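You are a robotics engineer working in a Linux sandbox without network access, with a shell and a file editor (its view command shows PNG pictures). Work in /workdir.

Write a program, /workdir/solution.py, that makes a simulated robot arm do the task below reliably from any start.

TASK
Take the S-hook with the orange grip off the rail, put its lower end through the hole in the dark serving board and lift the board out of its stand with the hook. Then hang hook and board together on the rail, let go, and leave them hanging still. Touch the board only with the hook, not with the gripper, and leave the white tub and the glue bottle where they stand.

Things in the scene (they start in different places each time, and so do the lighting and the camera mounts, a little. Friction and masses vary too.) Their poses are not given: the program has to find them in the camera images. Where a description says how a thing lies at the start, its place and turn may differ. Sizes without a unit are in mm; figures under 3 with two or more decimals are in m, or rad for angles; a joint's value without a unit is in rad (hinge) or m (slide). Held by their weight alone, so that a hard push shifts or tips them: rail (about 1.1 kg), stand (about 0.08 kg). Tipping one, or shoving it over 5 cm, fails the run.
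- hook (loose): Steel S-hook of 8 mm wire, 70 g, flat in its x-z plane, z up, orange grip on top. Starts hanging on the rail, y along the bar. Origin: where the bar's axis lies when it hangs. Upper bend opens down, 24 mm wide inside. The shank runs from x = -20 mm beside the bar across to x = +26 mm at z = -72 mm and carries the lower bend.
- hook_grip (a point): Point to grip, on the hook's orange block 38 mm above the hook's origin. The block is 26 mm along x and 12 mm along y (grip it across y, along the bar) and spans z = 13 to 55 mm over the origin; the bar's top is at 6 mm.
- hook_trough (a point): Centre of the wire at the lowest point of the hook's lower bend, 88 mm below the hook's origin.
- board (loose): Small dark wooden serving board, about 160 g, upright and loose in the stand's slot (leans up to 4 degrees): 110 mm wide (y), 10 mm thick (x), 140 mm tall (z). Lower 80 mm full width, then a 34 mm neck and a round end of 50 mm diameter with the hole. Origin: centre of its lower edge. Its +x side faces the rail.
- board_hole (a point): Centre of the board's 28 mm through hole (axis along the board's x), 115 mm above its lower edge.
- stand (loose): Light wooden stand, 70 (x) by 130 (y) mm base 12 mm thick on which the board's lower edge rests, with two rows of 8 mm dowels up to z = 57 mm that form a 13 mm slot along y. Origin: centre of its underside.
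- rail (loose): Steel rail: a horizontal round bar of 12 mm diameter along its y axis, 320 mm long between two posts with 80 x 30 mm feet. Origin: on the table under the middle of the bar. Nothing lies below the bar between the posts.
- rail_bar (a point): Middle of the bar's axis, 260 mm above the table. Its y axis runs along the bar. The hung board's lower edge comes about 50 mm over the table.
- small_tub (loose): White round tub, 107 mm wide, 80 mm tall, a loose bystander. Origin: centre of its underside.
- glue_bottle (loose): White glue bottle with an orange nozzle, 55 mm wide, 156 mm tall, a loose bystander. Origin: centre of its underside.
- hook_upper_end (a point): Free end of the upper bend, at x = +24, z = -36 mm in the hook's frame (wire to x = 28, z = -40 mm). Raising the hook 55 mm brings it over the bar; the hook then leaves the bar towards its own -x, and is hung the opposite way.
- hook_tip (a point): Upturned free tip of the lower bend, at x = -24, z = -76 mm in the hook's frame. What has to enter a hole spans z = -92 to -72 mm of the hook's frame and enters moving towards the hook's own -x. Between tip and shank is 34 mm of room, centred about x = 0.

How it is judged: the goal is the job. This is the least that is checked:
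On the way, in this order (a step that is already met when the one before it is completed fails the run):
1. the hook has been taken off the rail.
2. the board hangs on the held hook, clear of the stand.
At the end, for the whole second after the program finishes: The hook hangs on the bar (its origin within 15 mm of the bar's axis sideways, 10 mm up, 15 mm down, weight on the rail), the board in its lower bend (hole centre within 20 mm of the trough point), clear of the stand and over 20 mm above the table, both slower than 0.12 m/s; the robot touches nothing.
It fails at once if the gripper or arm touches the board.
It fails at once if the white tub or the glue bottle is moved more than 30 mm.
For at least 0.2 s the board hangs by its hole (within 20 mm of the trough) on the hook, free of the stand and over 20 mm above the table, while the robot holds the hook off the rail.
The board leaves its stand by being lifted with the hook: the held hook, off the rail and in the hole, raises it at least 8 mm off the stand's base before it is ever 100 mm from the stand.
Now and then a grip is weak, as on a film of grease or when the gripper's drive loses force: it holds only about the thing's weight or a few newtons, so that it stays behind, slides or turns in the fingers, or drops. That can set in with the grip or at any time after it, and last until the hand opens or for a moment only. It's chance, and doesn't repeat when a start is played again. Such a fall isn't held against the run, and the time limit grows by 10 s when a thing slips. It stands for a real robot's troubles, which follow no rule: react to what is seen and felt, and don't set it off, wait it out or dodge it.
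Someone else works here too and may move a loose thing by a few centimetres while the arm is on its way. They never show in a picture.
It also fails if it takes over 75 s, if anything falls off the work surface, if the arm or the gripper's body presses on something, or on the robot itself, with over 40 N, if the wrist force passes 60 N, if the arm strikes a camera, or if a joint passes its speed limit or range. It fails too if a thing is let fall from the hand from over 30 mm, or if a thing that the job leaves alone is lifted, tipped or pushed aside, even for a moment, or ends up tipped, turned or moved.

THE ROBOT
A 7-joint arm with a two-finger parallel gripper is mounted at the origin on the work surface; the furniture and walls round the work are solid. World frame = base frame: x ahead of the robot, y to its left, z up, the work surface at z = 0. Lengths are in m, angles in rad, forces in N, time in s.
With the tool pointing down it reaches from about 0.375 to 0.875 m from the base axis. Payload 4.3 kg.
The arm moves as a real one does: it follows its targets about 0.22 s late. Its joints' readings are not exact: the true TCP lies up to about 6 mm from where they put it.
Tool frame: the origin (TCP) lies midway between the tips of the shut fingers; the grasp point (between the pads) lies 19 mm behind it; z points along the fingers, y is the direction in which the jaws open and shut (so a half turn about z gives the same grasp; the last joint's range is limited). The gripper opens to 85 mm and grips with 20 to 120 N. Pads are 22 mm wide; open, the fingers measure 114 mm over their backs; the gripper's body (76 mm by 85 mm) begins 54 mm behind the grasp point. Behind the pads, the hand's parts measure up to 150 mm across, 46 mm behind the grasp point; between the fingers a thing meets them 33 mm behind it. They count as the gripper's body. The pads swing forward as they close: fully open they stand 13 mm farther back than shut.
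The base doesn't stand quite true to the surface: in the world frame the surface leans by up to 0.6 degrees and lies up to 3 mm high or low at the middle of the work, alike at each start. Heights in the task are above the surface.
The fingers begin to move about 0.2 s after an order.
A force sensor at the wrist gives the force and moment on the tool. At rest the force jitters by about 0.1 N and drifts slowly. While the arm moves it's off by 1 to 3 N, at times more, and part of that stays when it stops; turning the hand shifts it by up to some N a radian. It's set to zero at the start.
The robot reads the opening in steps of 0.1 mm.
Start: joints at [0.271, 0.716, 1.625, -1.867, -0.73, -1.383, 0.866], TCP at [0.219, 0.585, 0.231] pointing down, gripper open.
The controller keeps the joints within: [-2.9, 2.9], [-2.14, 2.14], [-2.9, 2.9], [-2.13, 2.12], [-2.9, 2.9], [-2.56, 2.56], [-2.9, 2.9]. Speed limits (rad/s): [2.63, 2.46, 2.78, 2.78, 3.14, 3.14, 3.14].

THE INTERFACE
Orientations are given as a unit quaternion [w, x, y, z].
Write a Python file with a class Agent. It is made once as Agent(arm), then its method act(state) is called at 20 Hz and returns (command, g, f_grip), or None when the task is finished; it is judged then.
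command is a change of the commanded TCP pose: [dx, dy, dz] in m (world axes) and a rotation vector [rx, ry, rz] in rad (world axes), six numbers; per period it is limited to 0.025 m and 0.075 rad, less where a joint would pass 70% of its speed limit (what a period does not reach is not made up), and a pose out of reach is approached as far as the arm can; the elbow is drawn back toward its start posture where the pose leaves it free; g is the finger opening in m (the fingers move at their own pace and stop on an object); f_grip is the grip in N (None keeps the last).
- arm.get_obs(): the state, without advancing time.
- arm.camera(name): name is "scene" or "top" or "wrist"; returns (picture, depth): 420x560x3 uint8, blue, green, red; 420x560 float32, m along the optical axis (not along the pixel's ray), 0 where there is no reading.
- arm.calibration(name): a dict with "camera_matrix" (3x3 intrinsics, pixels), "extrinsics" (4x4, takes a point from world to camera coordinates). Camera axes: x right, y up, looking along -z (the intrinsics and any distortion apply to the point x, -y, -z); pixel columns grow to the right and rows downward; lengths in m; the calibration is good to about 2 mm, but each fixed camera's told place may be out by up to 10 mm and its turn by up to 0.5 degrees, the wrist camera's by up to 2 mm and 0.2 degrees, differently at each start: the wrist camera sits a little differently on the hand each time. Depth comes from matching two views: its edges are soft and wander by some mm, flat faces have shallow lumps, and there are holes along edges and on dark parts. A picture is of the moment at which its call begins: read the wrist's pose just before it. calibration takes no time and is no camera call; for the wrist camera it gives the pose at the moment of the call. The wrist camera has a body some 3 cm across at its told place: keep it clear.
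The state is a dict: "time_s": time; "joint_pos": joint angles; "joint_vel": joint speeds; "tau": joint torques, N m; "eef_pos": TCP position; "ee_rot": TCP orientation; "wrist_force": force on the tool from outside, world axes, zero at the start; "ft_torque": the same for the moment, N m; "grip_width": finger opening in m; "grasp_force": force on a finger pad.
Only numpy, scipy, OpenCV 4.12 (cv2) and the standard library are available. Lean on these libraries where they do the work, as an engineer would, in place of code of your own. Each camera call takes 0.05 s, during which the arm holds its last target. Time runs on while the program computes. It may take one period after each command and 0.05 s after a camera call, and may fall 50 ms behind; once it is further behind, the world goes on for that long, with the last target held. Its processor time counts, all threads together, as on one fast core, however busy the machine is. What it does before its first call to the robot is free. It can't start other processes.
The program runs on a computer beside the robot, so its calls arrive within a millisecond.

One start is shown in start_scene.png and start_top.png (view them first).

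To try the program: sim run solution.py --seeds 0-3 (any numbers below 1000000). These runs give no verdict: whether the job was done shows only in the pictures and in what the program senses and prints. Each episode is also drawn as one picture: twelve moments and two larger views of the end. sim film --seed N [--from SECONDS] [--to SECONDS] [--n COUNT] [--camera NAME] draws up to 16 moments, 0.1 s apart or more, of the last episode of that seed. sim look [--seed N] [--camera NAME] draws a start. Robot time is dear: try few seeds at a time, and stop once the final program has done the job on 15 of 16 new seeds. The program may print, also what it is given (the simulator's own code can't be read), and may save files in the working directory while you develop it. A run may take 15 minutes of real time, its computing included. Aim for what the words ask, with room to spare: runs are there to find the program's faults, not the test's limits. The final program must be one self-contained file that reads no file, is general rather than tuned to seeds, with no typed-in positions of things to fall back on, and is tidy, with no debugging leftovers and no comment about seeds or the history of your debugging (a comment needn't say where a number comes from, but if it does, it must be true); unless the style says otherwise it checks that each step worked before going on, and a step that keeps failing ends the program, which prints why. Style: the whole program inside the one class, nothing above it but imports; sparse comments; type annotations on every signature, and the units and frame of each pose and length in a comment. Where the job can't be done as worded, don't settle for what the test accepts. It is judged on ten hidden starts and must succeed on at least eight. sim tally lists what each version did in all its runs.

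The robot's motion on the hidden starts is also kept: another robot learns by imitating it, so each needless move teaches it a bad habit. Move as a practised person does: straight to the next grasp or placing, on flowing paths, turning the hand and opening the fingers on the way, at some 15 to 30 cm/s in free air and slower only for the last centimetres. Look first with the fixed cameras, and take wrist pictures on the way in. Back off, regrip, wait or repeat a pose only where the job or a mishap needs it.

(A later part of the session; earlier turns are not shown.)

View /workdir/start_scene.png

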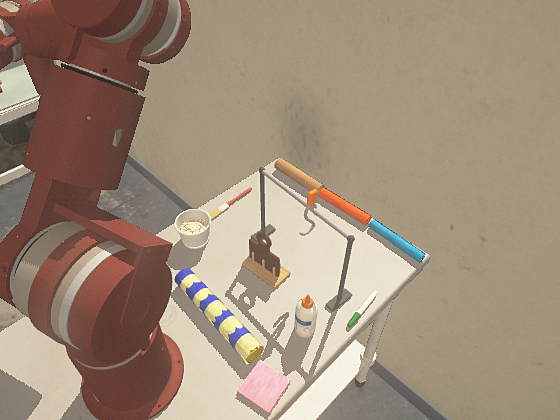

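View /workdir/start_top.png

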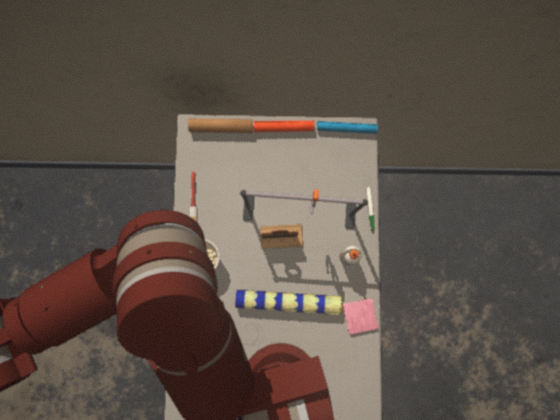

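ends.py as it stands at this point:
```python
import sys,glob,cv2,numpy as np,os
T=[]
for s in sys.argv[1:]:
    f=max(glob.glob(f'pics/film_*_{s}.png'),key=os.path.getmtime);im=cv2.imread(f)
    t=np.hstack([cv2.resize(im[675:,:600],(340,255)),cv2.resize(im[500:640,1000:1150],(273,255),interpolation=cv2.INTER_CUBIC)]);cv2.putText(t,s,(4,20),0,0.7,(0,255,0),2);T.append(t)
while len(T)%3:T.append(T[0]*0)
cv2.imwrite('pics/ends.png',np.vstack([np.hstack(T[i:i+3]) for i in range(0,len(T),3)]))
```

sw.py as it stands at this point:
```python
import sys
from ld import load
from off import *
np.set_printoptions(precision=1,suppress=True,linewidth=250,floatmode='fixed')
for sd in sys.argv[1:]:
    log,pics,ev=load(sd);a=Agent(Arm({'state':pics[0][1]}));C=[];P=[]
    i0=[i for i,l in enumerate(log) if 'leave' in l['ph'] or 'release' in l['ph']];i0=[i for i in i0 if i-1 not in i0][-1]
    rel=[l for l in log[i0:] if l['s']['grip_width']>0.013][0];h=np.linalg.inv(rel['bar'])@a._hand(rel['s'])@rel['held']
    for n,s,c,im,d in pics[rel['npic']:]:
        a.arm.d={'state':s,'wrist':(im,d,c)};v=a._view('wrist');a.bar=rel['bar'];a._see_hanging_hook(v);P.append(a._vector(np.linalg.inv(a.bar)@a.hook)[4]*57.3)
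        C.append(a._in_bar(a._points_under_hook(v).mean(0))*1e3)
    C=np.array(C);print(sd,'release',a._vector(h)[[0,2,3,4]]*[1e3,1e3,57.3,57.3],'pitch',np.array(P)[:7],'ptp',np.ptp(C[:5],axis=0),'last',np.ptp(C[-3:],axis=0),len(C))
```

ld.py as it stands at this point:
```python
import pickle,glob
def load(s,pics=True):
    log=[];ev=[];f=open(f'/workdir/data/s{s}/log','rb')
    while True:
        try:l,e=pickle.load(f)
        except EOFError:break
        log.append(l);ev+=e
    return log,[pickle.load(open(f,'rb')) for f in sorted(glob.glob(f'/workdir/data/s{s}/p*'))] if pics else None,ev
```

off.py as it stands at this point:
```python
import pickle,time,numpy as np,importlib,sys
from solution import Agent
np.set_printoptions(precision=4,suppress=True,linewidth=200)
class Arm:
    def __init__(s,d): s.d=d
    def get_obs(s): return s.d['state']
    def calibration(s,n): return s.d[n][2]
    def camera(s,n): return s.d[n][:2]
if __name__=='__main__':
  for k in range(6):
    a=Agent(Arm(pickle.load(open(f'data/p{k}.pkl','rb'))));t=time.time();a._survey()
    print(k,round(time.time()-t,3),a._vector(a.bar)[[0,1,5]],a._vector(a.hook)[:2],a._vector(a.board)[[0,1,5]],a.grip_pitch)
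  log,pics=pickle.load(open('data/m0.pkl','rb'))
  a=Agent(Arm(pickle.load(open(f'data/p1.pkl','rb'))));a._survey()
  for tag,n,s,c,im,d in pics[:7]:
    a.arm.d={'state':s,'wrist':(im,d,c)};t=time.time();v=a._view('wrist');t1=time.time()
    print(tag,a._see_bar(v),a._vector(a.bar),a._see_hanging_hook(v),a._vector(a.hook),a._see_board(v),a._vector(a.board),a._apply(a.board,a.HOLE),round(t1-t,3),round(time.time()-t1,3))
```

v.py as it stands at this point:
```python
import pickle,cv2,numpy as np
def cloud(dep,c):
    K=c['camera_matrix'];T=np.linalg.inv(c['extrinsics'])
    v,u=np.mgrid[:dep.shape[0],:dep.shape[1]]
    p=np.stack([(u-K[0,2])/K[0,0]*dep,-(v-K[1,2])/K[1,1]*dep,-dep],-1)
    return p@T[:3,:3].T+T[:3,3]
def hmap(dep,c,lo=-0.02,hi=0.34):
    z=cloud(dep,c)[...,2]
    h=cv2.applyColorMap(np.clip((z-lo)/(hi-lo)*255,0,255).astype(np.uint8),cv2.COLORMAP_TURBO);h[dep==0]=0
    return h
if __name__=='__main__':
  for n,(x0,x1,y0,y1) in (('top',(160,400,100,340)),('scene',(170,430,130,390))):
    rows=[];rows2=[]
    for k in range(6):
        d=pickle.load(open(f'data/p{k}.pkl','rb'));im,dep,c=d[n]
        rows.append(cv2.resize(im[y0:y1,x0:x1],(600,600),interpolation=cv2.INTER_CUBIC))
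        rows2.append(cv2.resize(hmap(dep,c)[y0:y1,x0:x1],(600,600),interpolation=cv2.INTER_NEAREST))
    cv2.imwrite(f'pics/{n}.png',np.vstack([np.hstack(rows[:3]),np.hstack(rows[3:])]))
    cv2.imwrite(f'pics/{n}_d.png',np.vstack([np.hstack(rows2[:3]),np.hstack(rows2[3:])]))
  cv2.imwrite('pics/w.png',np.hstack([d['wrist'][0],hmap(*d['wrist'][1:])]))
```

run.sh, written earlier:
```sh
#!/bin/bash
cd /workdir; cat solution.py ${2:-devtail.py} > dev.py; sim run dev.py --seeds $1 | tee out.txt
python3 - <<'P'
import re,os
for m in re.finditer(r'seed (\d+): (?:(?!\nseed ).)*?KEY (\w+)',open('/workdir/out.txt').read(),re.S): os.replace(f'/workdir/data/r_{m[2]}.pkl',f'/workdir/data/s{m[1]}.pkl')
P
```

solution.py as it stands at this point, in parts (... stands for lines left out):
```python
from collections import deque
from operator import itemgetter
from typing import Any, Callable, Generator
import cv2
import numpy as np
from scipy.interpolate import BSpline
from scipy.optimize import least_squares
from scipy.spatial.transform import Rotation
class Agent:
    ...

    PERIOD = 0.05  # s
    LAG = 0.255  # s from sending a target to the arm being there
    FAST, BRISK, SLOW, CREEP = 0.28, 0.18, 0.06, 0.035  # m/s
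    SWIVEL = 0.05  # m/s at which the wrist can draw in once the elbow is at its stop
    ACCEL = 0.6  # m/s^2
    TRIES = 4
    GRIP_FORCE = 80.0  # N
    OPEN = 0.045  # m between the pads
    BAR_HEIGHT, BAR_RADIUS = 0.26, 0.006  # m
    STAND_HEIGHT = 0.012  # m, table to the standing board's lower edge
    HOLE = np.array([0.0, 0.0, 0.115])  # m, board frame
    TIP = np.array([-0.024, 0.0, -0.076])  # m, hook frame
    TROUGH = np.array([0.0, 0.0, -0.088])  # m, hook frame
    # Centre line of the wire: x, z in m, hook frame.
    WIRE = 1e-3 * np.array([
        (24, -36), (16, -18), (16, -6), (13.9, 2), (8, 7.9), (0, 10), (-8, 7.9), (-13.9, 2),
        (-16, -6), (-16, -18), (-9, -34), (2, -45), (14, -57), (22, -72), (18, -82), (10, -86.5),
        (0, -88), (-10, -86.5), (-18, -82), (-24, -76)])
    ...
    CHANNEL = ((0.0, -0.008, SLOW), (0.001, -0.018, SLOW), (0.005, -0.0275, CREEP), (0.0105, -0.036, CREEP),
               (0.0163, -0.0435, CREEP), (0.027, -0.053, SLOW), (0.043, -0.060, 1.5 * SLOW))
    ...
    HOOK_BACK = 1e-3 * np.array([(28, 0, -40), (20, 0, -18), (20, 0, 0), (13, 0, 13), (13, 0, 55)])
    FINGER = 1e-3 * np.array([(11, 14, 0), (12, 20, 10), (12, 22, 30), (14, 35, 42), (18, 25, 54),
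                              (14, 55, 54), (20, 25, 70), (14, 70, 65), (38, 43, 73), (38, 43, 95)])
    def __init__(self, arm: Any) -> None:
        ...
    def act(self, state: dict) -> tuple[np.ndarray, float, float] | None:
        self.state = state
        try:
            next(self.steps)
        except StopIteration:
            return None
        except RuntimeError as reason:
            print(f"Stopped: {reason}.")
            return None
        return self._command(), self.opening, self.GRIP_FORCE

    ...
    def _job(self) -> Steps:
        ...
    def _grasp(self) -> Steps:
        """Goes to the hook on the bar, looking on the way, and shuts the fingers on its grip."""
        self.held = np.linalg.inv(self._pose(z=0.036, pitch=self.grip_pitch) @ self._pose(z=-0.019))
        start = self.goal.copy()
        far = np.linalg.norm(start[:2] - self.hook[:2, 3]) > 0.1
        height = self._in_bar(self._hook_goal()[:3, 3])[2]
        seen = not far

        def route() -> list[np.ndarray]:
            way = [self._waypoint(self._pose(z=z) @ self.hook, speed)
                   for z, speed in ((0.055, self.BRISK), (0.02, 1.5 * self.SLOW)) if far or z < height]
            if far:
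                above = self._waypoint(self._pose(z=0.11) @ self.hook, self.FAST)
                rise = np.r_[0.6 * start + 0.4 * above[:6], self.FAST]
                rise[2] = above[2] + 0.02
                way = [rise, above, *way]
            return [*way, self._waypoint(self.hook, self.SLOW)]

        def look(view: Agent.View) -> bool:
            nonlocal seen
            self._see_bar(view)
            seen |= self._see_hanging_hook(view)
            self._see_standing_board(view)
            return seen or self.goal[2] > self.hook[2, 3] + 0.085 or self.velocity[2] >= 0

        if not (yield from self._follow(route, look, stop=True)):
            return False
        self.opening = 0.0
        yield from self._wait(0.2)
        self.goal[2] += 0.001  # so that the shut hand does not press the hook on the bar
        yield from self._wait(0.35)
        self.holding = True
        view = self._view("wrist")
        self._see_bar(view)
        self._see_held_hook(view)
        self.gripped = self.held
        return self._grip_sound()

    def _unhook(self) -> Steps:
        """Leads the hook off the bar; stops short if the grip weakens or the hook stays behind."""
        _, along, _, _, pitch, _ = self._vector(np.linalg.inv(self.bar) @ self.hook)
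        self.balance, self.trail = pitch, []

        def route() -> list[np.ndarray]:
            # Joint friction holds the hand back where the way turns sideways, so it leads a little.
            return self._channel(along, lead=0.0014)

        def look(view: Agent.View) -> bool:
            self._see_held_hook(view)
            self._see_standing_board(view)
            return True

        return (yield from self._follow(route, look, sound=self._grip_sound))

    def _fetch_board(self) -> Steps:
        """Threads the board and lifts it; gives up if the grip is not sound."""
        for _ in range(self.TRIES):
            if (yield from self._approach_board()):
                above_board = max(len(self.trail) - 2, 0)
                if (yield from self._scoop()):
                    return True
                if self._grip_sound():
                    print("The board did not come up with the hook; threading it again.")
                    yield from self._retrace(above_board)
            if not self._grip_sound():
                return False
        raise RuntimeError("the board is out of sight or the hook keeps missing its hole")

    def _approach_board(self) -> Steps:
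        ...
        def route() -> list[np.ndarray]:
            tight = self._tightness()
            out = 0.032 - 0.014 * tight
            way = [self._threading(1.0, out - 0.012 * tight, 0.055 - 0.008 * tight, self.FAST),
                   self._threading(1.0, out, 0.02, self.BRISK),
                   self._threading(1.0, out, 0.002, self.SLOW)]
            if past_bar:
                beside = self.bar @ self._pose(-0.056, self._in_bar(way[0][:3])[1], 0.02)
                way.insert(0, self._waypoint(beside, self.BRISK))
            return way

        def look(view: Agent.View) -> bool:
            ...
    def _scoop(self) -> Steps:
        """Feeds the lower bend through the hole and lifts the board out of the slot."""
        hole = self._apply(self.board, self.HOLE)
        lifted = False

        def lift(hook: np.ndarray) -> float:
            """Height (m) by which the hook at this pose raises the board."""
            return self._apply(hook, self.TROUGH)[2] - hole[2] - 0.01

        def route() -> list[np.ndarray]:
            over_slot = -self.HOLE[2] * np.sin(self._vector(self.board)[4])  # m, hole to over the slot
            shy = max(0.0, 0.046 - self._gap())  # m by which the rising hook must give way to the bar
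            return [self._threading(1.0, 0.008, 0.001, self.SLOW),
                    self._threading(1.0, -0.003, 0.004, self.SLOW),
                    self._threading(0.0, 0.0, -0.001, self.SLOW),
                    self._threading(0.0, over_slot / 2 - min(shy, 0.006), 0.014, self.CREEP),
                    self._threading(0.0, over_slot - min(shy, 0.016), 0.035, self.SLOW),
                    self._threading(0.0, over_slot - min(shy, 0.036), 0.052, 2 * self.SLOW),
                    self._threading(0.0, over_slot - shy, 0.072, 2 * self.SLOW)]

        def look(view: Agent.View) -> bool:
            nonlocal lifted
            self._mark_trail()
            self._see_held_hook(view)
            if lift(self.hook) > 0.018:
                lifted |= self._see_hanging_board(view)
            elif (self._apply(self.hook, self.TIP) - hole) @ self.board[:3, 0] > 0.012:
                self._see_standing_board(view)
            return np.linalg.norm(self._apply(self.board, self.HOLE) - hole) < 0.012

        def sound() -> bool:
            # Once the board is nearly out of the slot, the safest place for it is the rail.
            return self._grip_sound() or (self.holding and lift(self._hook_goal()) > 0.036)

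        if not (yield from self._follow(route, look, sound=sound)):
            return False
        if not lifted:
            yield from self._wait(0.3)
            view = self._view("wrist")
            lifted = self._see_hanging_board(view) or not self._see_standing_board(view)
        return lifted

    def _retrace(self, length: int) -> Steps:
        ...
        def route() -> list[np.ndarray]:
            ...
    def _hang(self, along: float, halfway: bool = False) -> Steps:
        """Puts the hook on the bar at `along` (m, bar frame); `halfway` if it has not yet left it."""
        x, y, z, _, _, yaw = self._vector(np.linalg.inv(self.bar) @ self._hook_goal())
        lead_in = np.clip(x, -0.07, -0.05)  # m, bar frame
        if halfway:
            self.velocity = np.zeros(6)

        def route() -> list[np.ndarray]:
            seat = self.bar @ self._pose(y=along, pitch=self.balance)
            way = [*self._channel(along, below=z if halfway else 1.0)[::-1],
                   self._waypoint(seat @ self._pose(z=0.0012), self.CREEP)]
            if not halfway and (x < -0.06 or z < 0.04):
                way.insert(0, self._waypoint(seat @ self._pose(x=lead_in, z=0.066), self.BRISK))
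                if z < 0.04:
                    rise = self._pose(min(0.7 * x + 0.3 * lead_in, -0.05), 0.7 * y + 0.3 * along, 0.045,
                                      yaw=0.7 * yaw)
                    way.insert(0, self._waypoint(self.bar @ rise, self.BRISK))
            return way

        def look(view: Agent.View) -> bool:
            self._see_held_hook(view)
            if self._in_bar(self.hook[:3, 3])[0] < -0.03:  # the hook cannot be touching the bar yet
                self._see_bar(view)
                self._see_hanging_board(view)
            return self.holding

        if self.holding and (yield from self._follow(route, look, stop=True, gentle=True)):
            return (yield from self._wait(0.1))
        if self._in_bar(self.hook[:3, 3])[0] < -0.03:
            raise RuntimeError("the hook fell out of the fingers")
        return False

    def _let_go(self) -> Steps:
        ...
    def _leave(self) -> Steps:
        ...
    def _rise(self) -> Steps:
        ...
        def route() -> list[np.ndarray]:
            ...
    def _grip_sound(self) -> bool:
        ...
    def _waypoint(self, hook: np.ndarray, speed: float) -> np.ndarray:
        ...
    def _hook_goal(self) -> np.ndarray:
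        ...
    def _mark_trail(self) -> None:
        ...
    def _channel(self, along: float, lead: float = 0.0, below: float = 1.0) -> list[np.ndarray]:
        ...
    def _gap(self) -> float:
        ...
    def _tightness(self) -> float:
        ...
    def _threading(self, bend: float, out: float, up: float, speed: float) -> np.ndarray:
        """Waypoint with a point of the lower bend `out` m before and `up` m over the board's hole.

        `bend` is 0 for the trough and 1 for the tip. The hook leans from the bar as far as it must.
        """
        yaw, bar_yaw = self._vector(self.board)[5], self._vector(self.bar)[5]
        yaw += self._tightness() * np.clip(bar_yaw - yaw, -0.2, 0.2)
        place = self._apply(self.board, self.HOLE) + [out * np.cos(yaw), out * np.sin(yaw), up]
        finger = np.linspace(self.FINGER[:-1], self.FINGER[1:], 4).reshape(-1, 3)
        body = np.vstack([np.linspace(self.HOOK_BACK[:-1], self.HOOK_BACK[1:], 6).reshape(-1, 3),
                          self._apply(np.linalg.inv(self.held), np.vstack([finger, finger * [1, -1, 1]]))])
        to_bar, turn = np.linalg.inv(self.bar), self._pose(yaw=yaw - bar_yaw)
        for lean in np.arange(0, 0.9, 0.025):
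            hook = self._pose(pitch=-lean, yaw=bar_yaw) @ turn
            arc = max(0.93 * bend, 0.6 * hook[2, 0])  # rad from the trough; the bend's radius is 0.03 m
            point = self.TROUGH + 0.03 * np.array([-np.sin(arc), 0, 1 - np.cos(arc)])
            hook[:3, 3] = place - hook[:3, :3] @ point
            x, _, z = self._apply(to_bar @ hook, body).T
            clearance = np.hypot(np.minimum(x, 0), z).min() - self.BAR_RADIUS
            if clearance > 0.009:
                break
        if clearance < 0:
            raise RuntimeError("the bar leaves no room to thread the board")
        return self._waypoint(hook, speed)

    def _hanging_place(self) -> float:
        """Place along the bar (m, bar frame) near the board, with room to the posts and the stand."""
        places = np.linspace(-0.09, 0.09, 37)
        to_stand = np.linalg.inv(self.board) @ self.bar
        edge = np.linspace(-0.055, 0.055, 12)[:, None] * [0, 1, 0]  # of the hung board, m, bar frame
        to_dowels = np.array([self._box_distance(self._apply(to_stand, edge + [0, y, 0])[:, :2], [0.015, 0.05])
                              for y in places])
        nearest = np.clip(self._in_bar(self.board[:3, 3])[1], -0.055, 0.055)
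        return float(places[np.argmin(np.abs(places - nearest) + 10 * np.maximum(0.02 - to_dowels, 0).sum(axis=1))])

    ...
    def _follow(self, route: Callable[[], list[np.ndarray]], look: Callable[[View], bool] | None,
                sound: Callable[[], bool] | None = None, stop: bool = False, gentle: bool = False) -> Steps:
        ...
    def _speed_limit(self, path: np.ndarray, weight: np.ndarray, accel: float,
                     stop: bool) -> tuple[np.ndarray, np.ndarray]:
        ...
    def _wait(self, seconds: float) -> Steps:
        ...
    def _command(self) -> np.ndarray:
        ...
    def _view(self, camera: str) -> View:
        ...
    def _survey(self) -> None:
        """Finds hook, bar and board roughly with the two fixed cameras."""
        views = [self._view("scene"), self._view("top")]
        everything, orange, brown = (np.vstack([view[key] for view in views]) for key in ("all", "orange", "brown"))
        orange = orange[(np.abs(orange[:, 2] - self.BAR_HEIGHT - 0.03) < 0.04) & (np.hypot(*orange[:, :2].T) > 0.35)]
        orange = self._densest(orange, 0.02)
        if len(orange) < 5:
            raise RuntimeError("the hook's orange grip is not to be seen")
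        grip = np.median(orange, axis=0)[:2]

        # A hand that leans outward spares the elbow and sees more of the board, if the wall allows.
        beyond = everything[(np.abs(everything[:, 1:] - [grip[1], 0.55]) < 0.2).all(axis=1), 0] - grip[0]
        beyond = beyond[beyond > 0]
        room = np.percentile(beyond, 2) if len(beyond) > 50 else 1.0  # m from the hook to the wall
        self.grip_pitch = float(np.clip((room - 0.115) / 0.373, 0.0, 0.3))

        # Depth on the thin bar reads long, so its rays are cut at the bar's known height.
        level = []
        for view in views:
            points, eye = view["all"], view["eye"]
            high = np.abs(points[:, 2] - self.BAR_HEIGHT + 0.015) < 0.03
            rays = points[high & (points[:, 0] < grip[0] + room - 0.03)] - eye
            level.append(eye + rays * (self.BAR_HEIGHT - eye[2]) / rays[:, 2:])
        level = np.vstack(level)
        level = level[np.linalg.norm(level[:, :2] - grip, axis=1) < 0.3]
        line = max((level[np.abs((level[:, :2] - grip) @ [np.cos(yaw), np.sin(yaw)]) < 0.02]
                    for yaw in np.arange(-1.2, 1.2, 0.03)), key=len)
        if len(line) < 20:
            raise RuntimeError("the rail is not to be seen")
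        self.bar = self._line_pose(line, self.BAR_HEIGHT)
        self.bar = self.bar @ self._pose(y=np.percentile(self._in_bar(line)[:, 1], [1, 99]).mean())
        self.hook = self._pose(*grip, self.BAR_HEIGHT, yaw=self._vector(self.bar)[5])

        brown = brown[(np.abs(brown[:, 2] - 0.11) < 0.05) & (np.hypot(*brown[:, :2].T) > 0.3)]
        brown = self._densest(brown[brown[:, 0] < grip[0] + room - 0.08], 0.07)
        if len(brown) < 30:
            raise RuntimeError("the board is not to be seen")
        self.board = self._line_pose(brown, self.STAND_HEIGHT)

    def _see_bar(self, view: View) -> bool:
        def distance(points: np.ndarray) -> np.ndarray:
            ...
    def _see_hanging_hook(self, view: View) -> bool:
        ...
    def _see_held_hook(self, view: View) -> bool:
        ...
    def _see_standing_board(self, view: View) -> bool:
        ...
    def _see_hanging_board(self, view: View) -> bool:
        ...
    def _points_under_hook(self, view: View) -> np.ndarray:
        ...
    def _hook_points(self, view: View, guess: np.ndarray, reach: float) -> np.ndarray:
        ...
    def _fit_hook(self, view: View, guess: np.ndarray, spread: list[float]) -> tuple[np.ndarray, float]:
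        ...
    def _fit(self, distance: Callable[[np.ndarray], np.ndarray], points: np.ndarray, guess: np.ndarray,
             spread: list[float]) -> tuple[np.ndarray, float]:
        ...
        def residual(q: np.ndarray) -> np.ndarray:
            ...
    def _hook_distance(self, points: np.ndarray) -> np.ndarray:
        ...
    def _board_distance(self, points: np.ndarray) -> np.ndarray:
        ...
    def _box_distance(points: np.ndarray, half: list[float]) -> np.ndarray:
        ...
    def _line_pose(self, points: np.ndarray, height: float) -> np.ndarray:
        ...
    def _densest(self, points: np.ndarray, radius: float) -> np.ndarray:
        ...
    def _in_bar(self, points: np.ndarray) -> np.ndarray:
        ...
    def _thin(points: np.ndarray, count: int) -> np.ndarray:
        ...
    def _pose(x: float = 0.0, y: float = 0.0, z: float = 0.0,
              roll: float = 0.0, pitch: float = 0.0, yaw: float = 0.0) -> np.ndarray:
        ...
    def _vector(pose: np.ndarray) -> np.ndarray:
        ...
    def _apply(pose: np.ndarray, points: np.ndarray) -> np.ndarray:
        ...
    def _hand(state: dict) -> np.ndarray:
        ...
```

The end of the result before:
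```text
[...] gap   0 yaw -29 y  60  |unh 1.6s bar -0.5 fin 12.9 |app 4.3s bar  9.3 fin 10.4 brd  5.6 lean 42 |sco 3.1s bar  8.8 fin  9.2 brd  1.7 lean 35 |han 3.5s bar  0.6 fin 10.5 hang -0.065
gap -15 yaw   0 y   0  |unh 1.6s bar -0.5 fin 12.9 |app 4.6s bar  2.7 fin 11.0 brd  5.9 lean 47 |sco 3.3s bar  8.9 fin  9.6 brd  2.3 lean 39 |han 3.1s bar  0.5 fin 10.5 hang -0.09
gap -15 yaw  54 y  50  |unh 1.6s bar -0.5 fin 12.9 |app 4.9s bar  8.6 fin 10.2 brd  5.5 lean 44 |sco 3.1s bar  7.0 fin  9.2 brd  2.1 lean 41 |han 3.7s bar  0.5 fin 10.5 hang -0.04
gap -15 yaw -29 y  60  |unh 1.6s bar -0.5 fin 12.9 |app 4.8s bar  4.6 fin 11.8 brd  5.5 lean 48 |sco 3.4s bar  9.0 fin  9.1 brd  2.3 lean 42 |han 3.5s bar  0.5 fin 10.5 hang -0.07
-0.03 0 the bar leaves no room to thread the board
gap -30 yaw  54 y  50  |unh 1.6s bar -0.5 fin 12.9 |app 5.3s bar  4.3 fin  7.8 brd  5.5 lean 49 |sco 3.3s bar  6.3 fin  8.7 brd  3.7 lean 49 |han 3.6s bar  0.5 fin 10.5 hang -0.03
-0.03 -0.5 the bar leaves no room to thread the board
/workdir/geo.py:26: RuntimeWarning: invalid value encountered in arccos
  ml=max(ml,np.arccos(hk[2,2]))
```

```bash
cd /workdir; L="35 114 32"; ./run.sh ${L// /,} | grep -v -e KEY -e drawn -e printed: | sed 's/(forces smoothed.*limit)//'; python3 sm.py $L; python3 ends.py $L; python3 sw.py $L 67 94 106 111 200; sim film --seed 35 --from 7 --to 18 --n 16 --camera scene
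```

View /workdir/pics/ends.png

```text
seed 35: ran (22.6 s)
  peaks : {'wrist_N': 3.01, 'joint_speed': 0.37}
    Hook and board hang still on the rail.
seed 114: ran (21.1 s)
  peaks : {'wrist_N': 2.64, 'joint_speed': 0.44}
    The grip on the hook was not sound; gripping afresh.
    Hook and board hang still on the rail.
seed 32: ran (17.4 s)
  peaks : {'wrist_N': 10.81, 'joint_speed': 0.53}
    Hook and board hang still on the rail.
3 run
s35 T21.2 gap-24 bx0.59 out0.4 in-0.6 hole9000.0 tipNone slip[0.4 0.4]0.6 gf78 lost0 cpu184 gaps1 | grasp@0.0 unhoo@5.0 appro@6.6 scoop@12.2 hang@15.4 leave@19.5 leave@19.8 leave@20.6 @21.2
s114 T19.8 gap17 bx0.54 out0.3 in0.3 hole5.7 tip[10.6  2.1 -2.7] slip[0.4 0.5]1.1 gf22 lost0 cpu126 gaps0 | grasp@0.0 unhoo@4.5 hang@4.7 let_g@5.2 grasp@5.7 unhoo@6.5 appro@8.1 scoop@11.8 hang@14.9 leave@18.3 leave@18.6 leave@19.4 @19.8
s32 T16.1 gap38 bx0.51 out0.3 in0.8 hole4.3 tip[5.5 0.2 1.4] slip[0.4 0.3]0.4 gf78 lost2 cpu410 gaps2 | grasp@0.0 unhoo@4.5 appro@6.3 scoop@8.3 hang@11.3 leave@14.6 leave@14.8 leave@15.8 @16.1
35 release [ 1.4  1.0  0.1 -0.8] pitch [-5.9 -6.2 -3.5 -1.7 -3.3] ptp [10.9  5.2  1.9] last [4.6 4.8 1.2] 5
114 release [ 0.9  1.4 -0.0 -0.3] pitch [-3.0 -2.3 -1.3] ptp [5.1 3.7 1.3] last [5.1 3.7 1.3] 3
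32 release [0.3 1.4 0.1 0.2] pitch [-0.1  0.5  0.3] ptp [1.0 5.9 1.1] last [1.0 5.9 1.1] 3
67 release [0.9 1.1 0.0 4.8] pitch [4.6 4.4 4.3] ptp [1.4 3.7 1.8] last [1.4 3.7 1.8] 3
94 release [ 0.3  0.9 -0.1  1.8] pitch [1.9 3.7 4.2 2.7] ptp [6.2 7.7 1.3] last [3.6 5.7 1.3] 4
106 release [ 0.0  0.2 -0.0  2.0] pitch [0.8 1.7 2.6] ptp [5.6 1.4 0.7] last [5.6 1.4 0.7] 3
111 release [0.1 0.6 0.0 1.2] pitch [-0.6  0.1  1.7  1.9  0.8] ptp [6.0 8.2 0.8] last [2.7 2.5 0.4] 5
200 release [0.4 0.3 0.0 1.1] pitch [0.5 1.4 1.7] ptp [2.5 3.5 1.1] last [2.5 3.5 1.1] 3
picture: /workdir/pics/part_1_35.png
```

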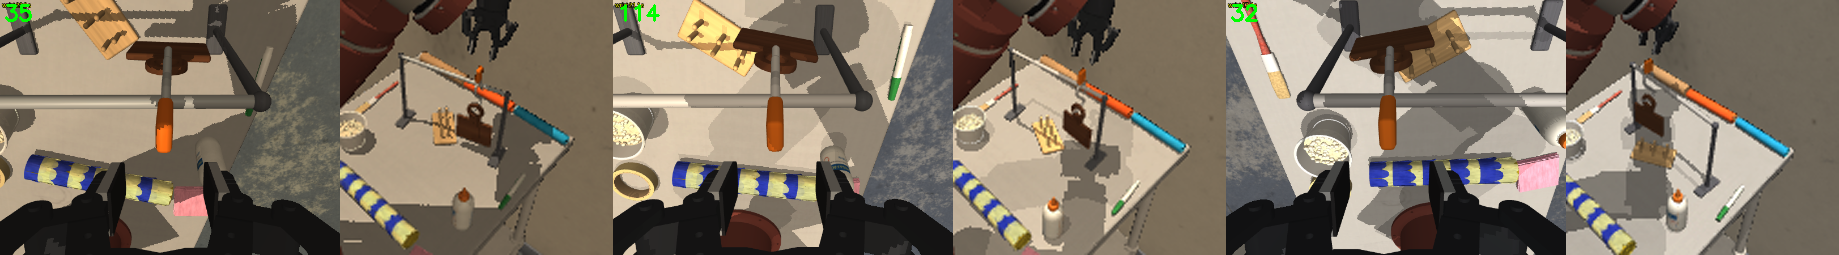

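```bash
cd /workdir; python3 - <<'E'
s=open('solution.py').read()
s=s.replace("The grip on the hook was not sound; gripping afresh.","The hook is not soundly gripped; gripping it afresh.")
s=s.replace("The board did not come up with the hook; threading it again.","The board is not on the hook; threading it again.")
s=s.replace('''        try:
            next(self.steps)
''','''        try:
            if np.linalg.norm(state["wrist_force"]) > self.FORCE_LIMIT:
                raise RuntimeError("the hand has run into something")
            next(self.steps)
''')
s=s.replace('''    GRIP_FORCE = 80.0  # N
''','''    GRIP_FORCE = 80.0  # N
    FORCE_LIMIT = 45.0  # N at the wrist
''')
s=s.replace("        finger = np.linspace(self.FINGER","        finger = np.linspace(self.FINGER")
s=s.replace("        hole = self._apply(self.board, self.HOLE)\n        lifted","        hole = self._apply(self.board, self.HOLE)  # m, world\n        lifted")
s=s.replace("        x, y, z, _, _, yaw = self._vector(np.linalg.inv(self.bar) @ self._hook_goal())\n","        x, y, z, _, _, yaw = self._vector(np.linalg.inv(self.bar) @ self._hook_goal())  # m, rad, bar frame\n")
s=s.replace("        height = self._in_bar(self._hook_goal()[:3, 3])[2]\n","        height = self._in_bar(self._hook_goal()[:3, 3])[2]  # m over the gripping pose\n")
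s=s.replace("            out = 0.032 - 0.014 * tight\n","            out = 0.032 - 0.014 * tight  # m from the tip to the board's middle plane\n")
s=s.replace("        grip = np.median(orange, axis=0)[:2]\n","        grip = np.median(orange, axis=0)[:2]  # x, y in m, world\n")
s=s.replace("        _, along, _, _, pitch, _ = self._vector(np.linalg.inv(self.bar) @ self.hook)\n","        _, along, _, _, pitch, _ = self._vector(np.linalg.inv(self.bar) @ self.hook)  # m, rad, bar frame\n")
s=s.replace("        places = np.linspace(-0.09, 0.09, 37)\n","        places = np.linspace(-0.09, 0.09, 37)  # m, bar frame\n")
open('solution.py','w').write(s)
E
awk 'length>120' solution.py; grep -n lambda solution.py; wc -l solution.py; sim run solution.py --seeds 5000-5015 | grep -v -e drawn -e printed: | sed 's/(forces smoothed.*limit)//'; python3 ends.py $(seq 5000 5015)
```

View /workdir/pics/ends.png

```text
746 solution.py
seed 5000: ran (16.6 s)
  peaks : {'wrist_N': 2.84, 'joint_speed': 0.27}
    Hook and board hang still on the rail.
seed 5001: ran (16.85 s)
  peaks : {'wrist_N': 5.24, 'joint_speed': 0.26}
    Hook and board hang still on the rail.
seed 5002: ran (17.85 s)
  peaks : {'wrist_N': 6.29, 'joint_speed': 0.3}
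    The hook is not soundly gripped; gripping it afresh.
    Hook and board hang still on the rail.
seed 5003: ran (15.65 s)
  peaks : {'wrist_N': 5.4, 'joint_speed': 0.28}
    Hook and board hang still on the rail.
seed 5004: ran (16.5 s)
  peaks : {'wrist_N': 3.59, 'joint_speed': 0.27}
    Hook and board hang still on the rail.
seed 5005: ran (16.15 s)
  peaks : {'wrist_N': 4.68, 'joint_speed': 0.35}
    Hook and board hang still on the rail.
seed 5006: ran (23.6 s)
  peaks : {'wrist_N': 3.81, 'joint_speed': 0.39}
    The hook is not soundly gripped; gripping it afresh.
    Hook and board hang still on the rail.
seed 5007: ran (16.5 s)
  peaks : {'wrist_N': 3.28, 'joint_speed': 0.32}
    Hook and board hang still on the rail.
seed 5008: ran (16.85 s)
  peaks : {'wrist_N': 4.54, 'joint_speed': 0.3}
    Hook and board hang still on the rail.
seed 5009: ran (24.35 s)
  peaks : {'wrist_N': 5.48, 'joint_speed': 0.3}
    The hook is not soundly gripped; gripping it afresh.
    The hook is not soundly gripped; gripping it afresh.
    Hook and board hang still on the rail.
seed 5010: ran (16.45 s)
  peaks : {'wrist_N': 5.9, 'joint_speed': 0.29}
    Hook and board hang still on the rail.
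seed 5011: ran (15.75 s)
  peaks : {'wrist_N': 2.99, 'joint_speed': 0.34}
    Hook and board hang still on the rail.
seed 5012: ran (17.0 s)
  peaks : {'wrist_N': 2.48, 'joint_speed': 0.25}
    Hook and board hang still on the rail.
seed 5013: ran (15.85 s)
  peaks : {'wrist_N': 10.7, 'joint_speed': 0.32}
    Hook and board hang still on the rail.
seed 5014: ran (15.75 s)
  peaks : {'wrist_N': 3.64, 'joint_speed': 0.26}
    Hook and board hang still on the rail.
seed 5015: ran (13.6 s)
  peaks : {'wrist_N': 2.41, 'joint_speed': 0.27}
    Stopped: the board is out of sight or the hook keeps missing its hole.
16 run
```

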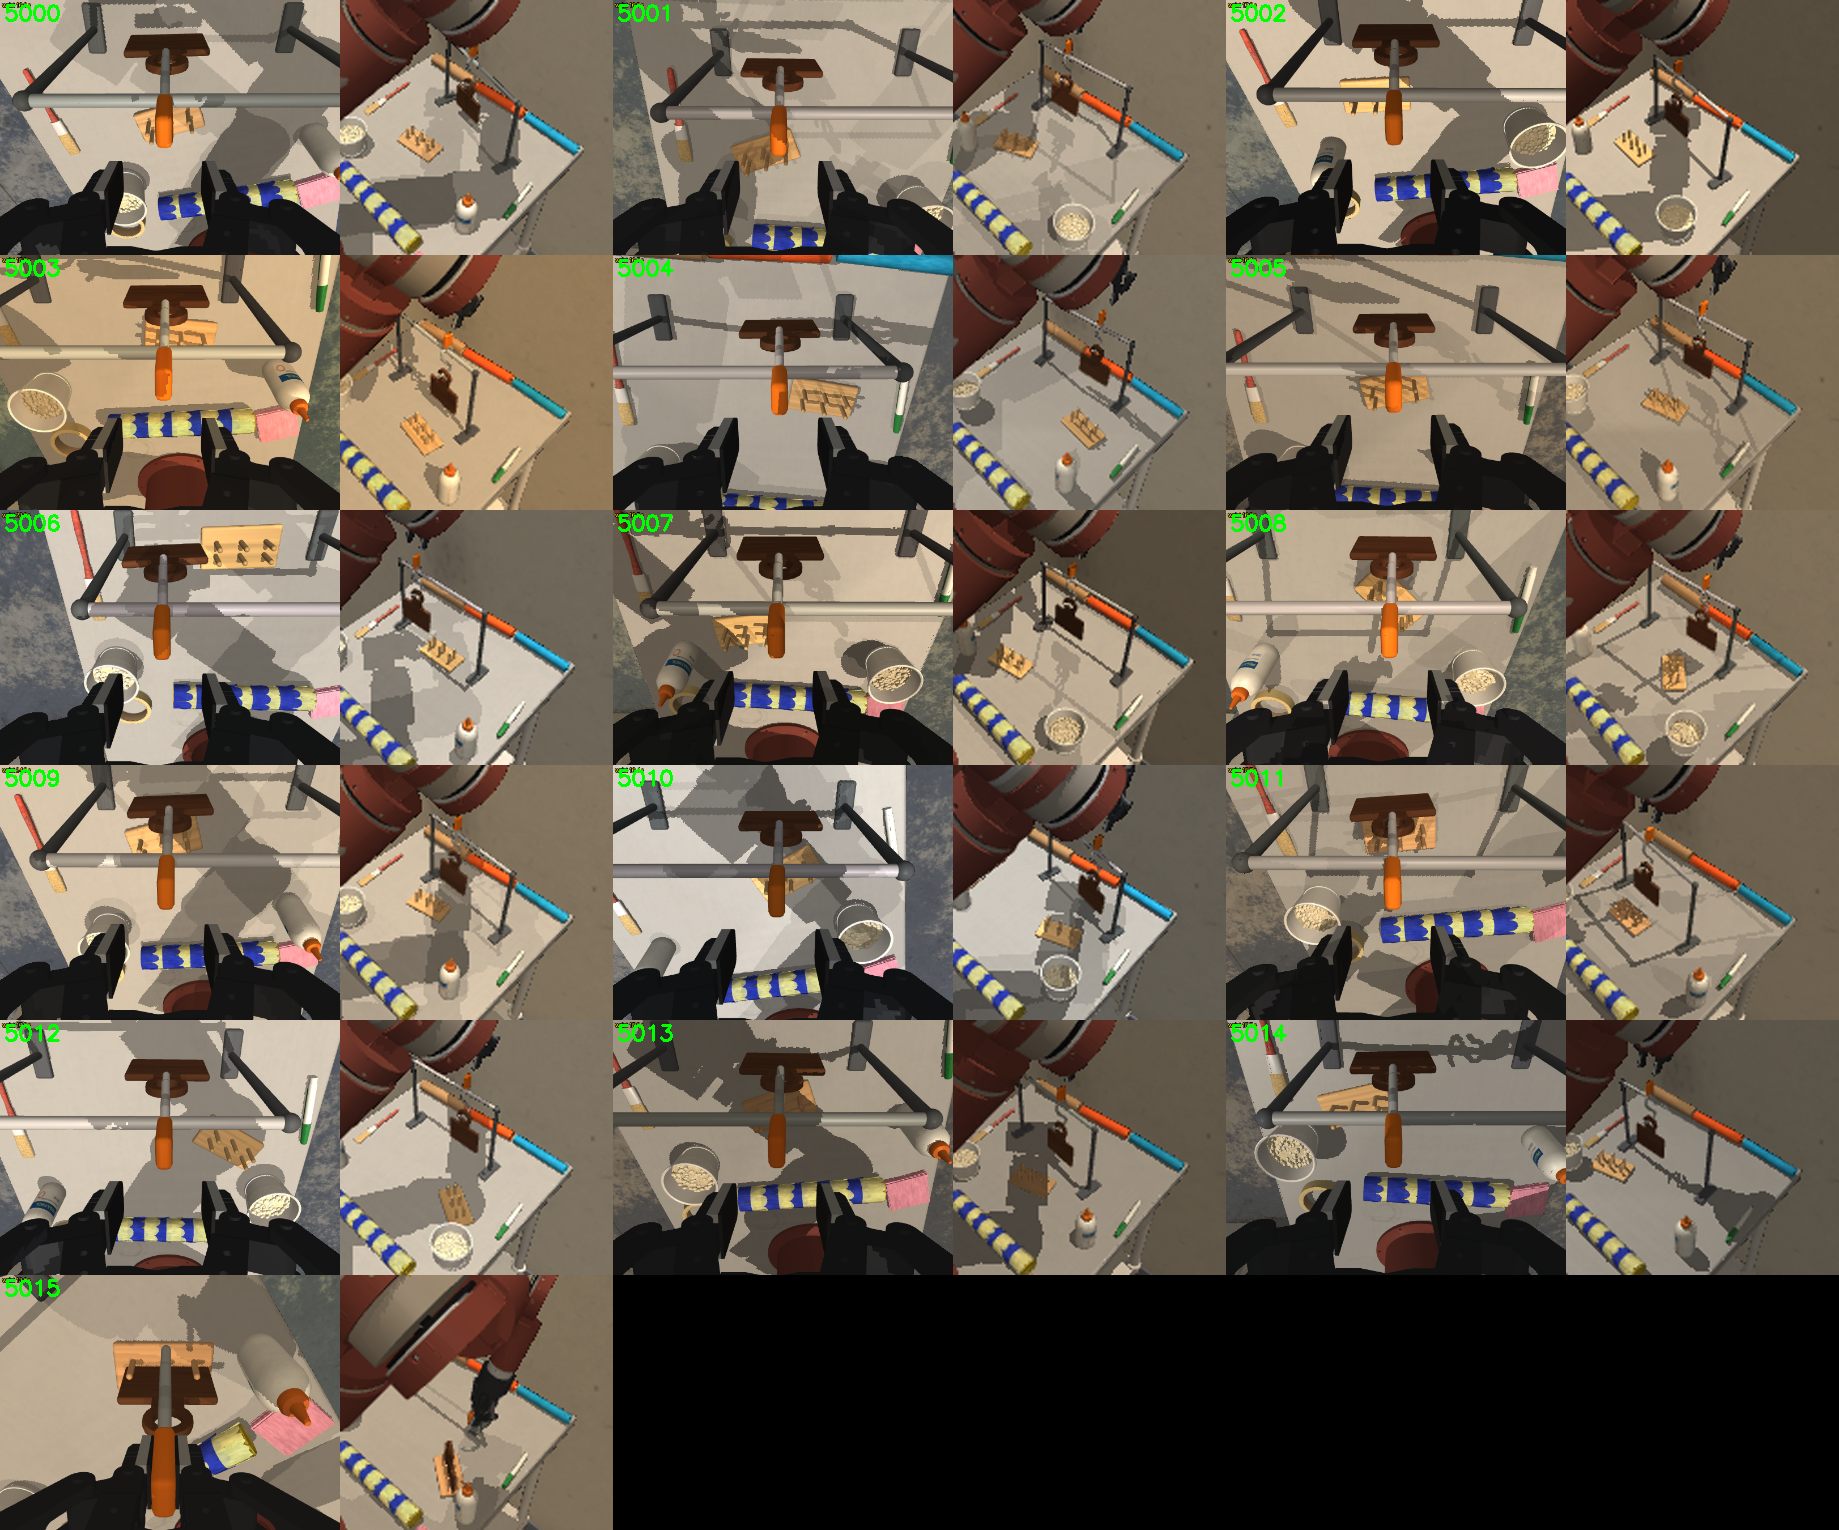

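```bash
cd /workdir; ./run.sh 5015 | grep -v -e KEY -e drawn; cat > t2.py <<'E'
from ld import load
from off import *
import cv2
log,pics,ev=load(5015);l=[l for l in log if 'approach' in l['ph']][-1];a=Agent(Arm({'state':pics[0][1]}))
print([(e[0],e[2],round(e[4],2)) for e in ev if e[1]=='_board_distance'][-24:])
n,s,c,im,d=pics[l['npic']-1];a.arm.d={'state':s,'wrist':(im,d,c)};v=a._view('wrist')
L=a._apply(np.linalg.inv(l['board']),v['brown']);L=L[(abs(L-[0,0,.1])<[.075,.12,.05]).all(1)];far=a._board_distance(L)>0.015
print(len(L),far.sum(),np.percentile(L[far],[5,95],axis=0)*1e3)
from v import cloud
P=a._apply(np.linalg.inv(l['board']),cloud(d,c));h=cv2.cvtColor(cv2.blur(im,(3,3)),cv2.COLOR_BGR2HSV)
m=(d>0)&(abs(P-[0,0,.1])<[.075,.12,.05]).all(-1)&(h[...,1]>65)&(h[...,2]<150)&(h[...,0]<=17)
f=a._board_distance(P[m])>0.015;print(np.percentile(h[m][f],[5,25,50,95],axis=0),np.percentile(h[m][~f],[5,50,95,99],axis=0))
E
python3 t2.py
```

```text
seed 5015: ran (13.6 s)
  peaks (forces smoothed over 0.04 s; joint_speed as a share of its limit): {'wrist_N': 2.41, 'joint_speed': 0.27}
  printed:
    Stopped: the board is out of sight or the hook keeps missing its hole.
1 run
[(47, 1831, 0.45), (47, 1831, 0.38), (48, 1784, 0.36), (48, 1784, 0.49), (49, 1705, 0.43), (49, 1705, 0.34), (50, 1431, 0.41), (50, 1431, 0.45), (51, 1302, 0.47), (51, 1302, 0.46), (52, 1841, 0.45), (52, 1841, 0.47), (53, 1771, 0.37), (53, 1771, 0.47), (54, 1760, 0.54), (54, 1760, 0.49), (55, 1546, 0.45), (55, 1546, 0.33), (56, 1280, 0.49), (56, 1280, 0.47), (57, 1333, 0.46), (57, 1333, 0.46), (58, 1807, 0.47), (58, 1807, 0.48)]
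1333 306 [[  15.6205 -119.0109  107.8881]
 [  34.362  -106.642   137.9217]]
[[ 12.  100.2  88. ]
 [ 13.  227.  103. ]
 [ 13.  238.  113. ]
 [ 14.  251.  129. ]] [[ 11. 136.  42.]
 [ 12. 175.  47.]
 [ 14. 190.  94.]
 [ 14. 198.  98.]]
```

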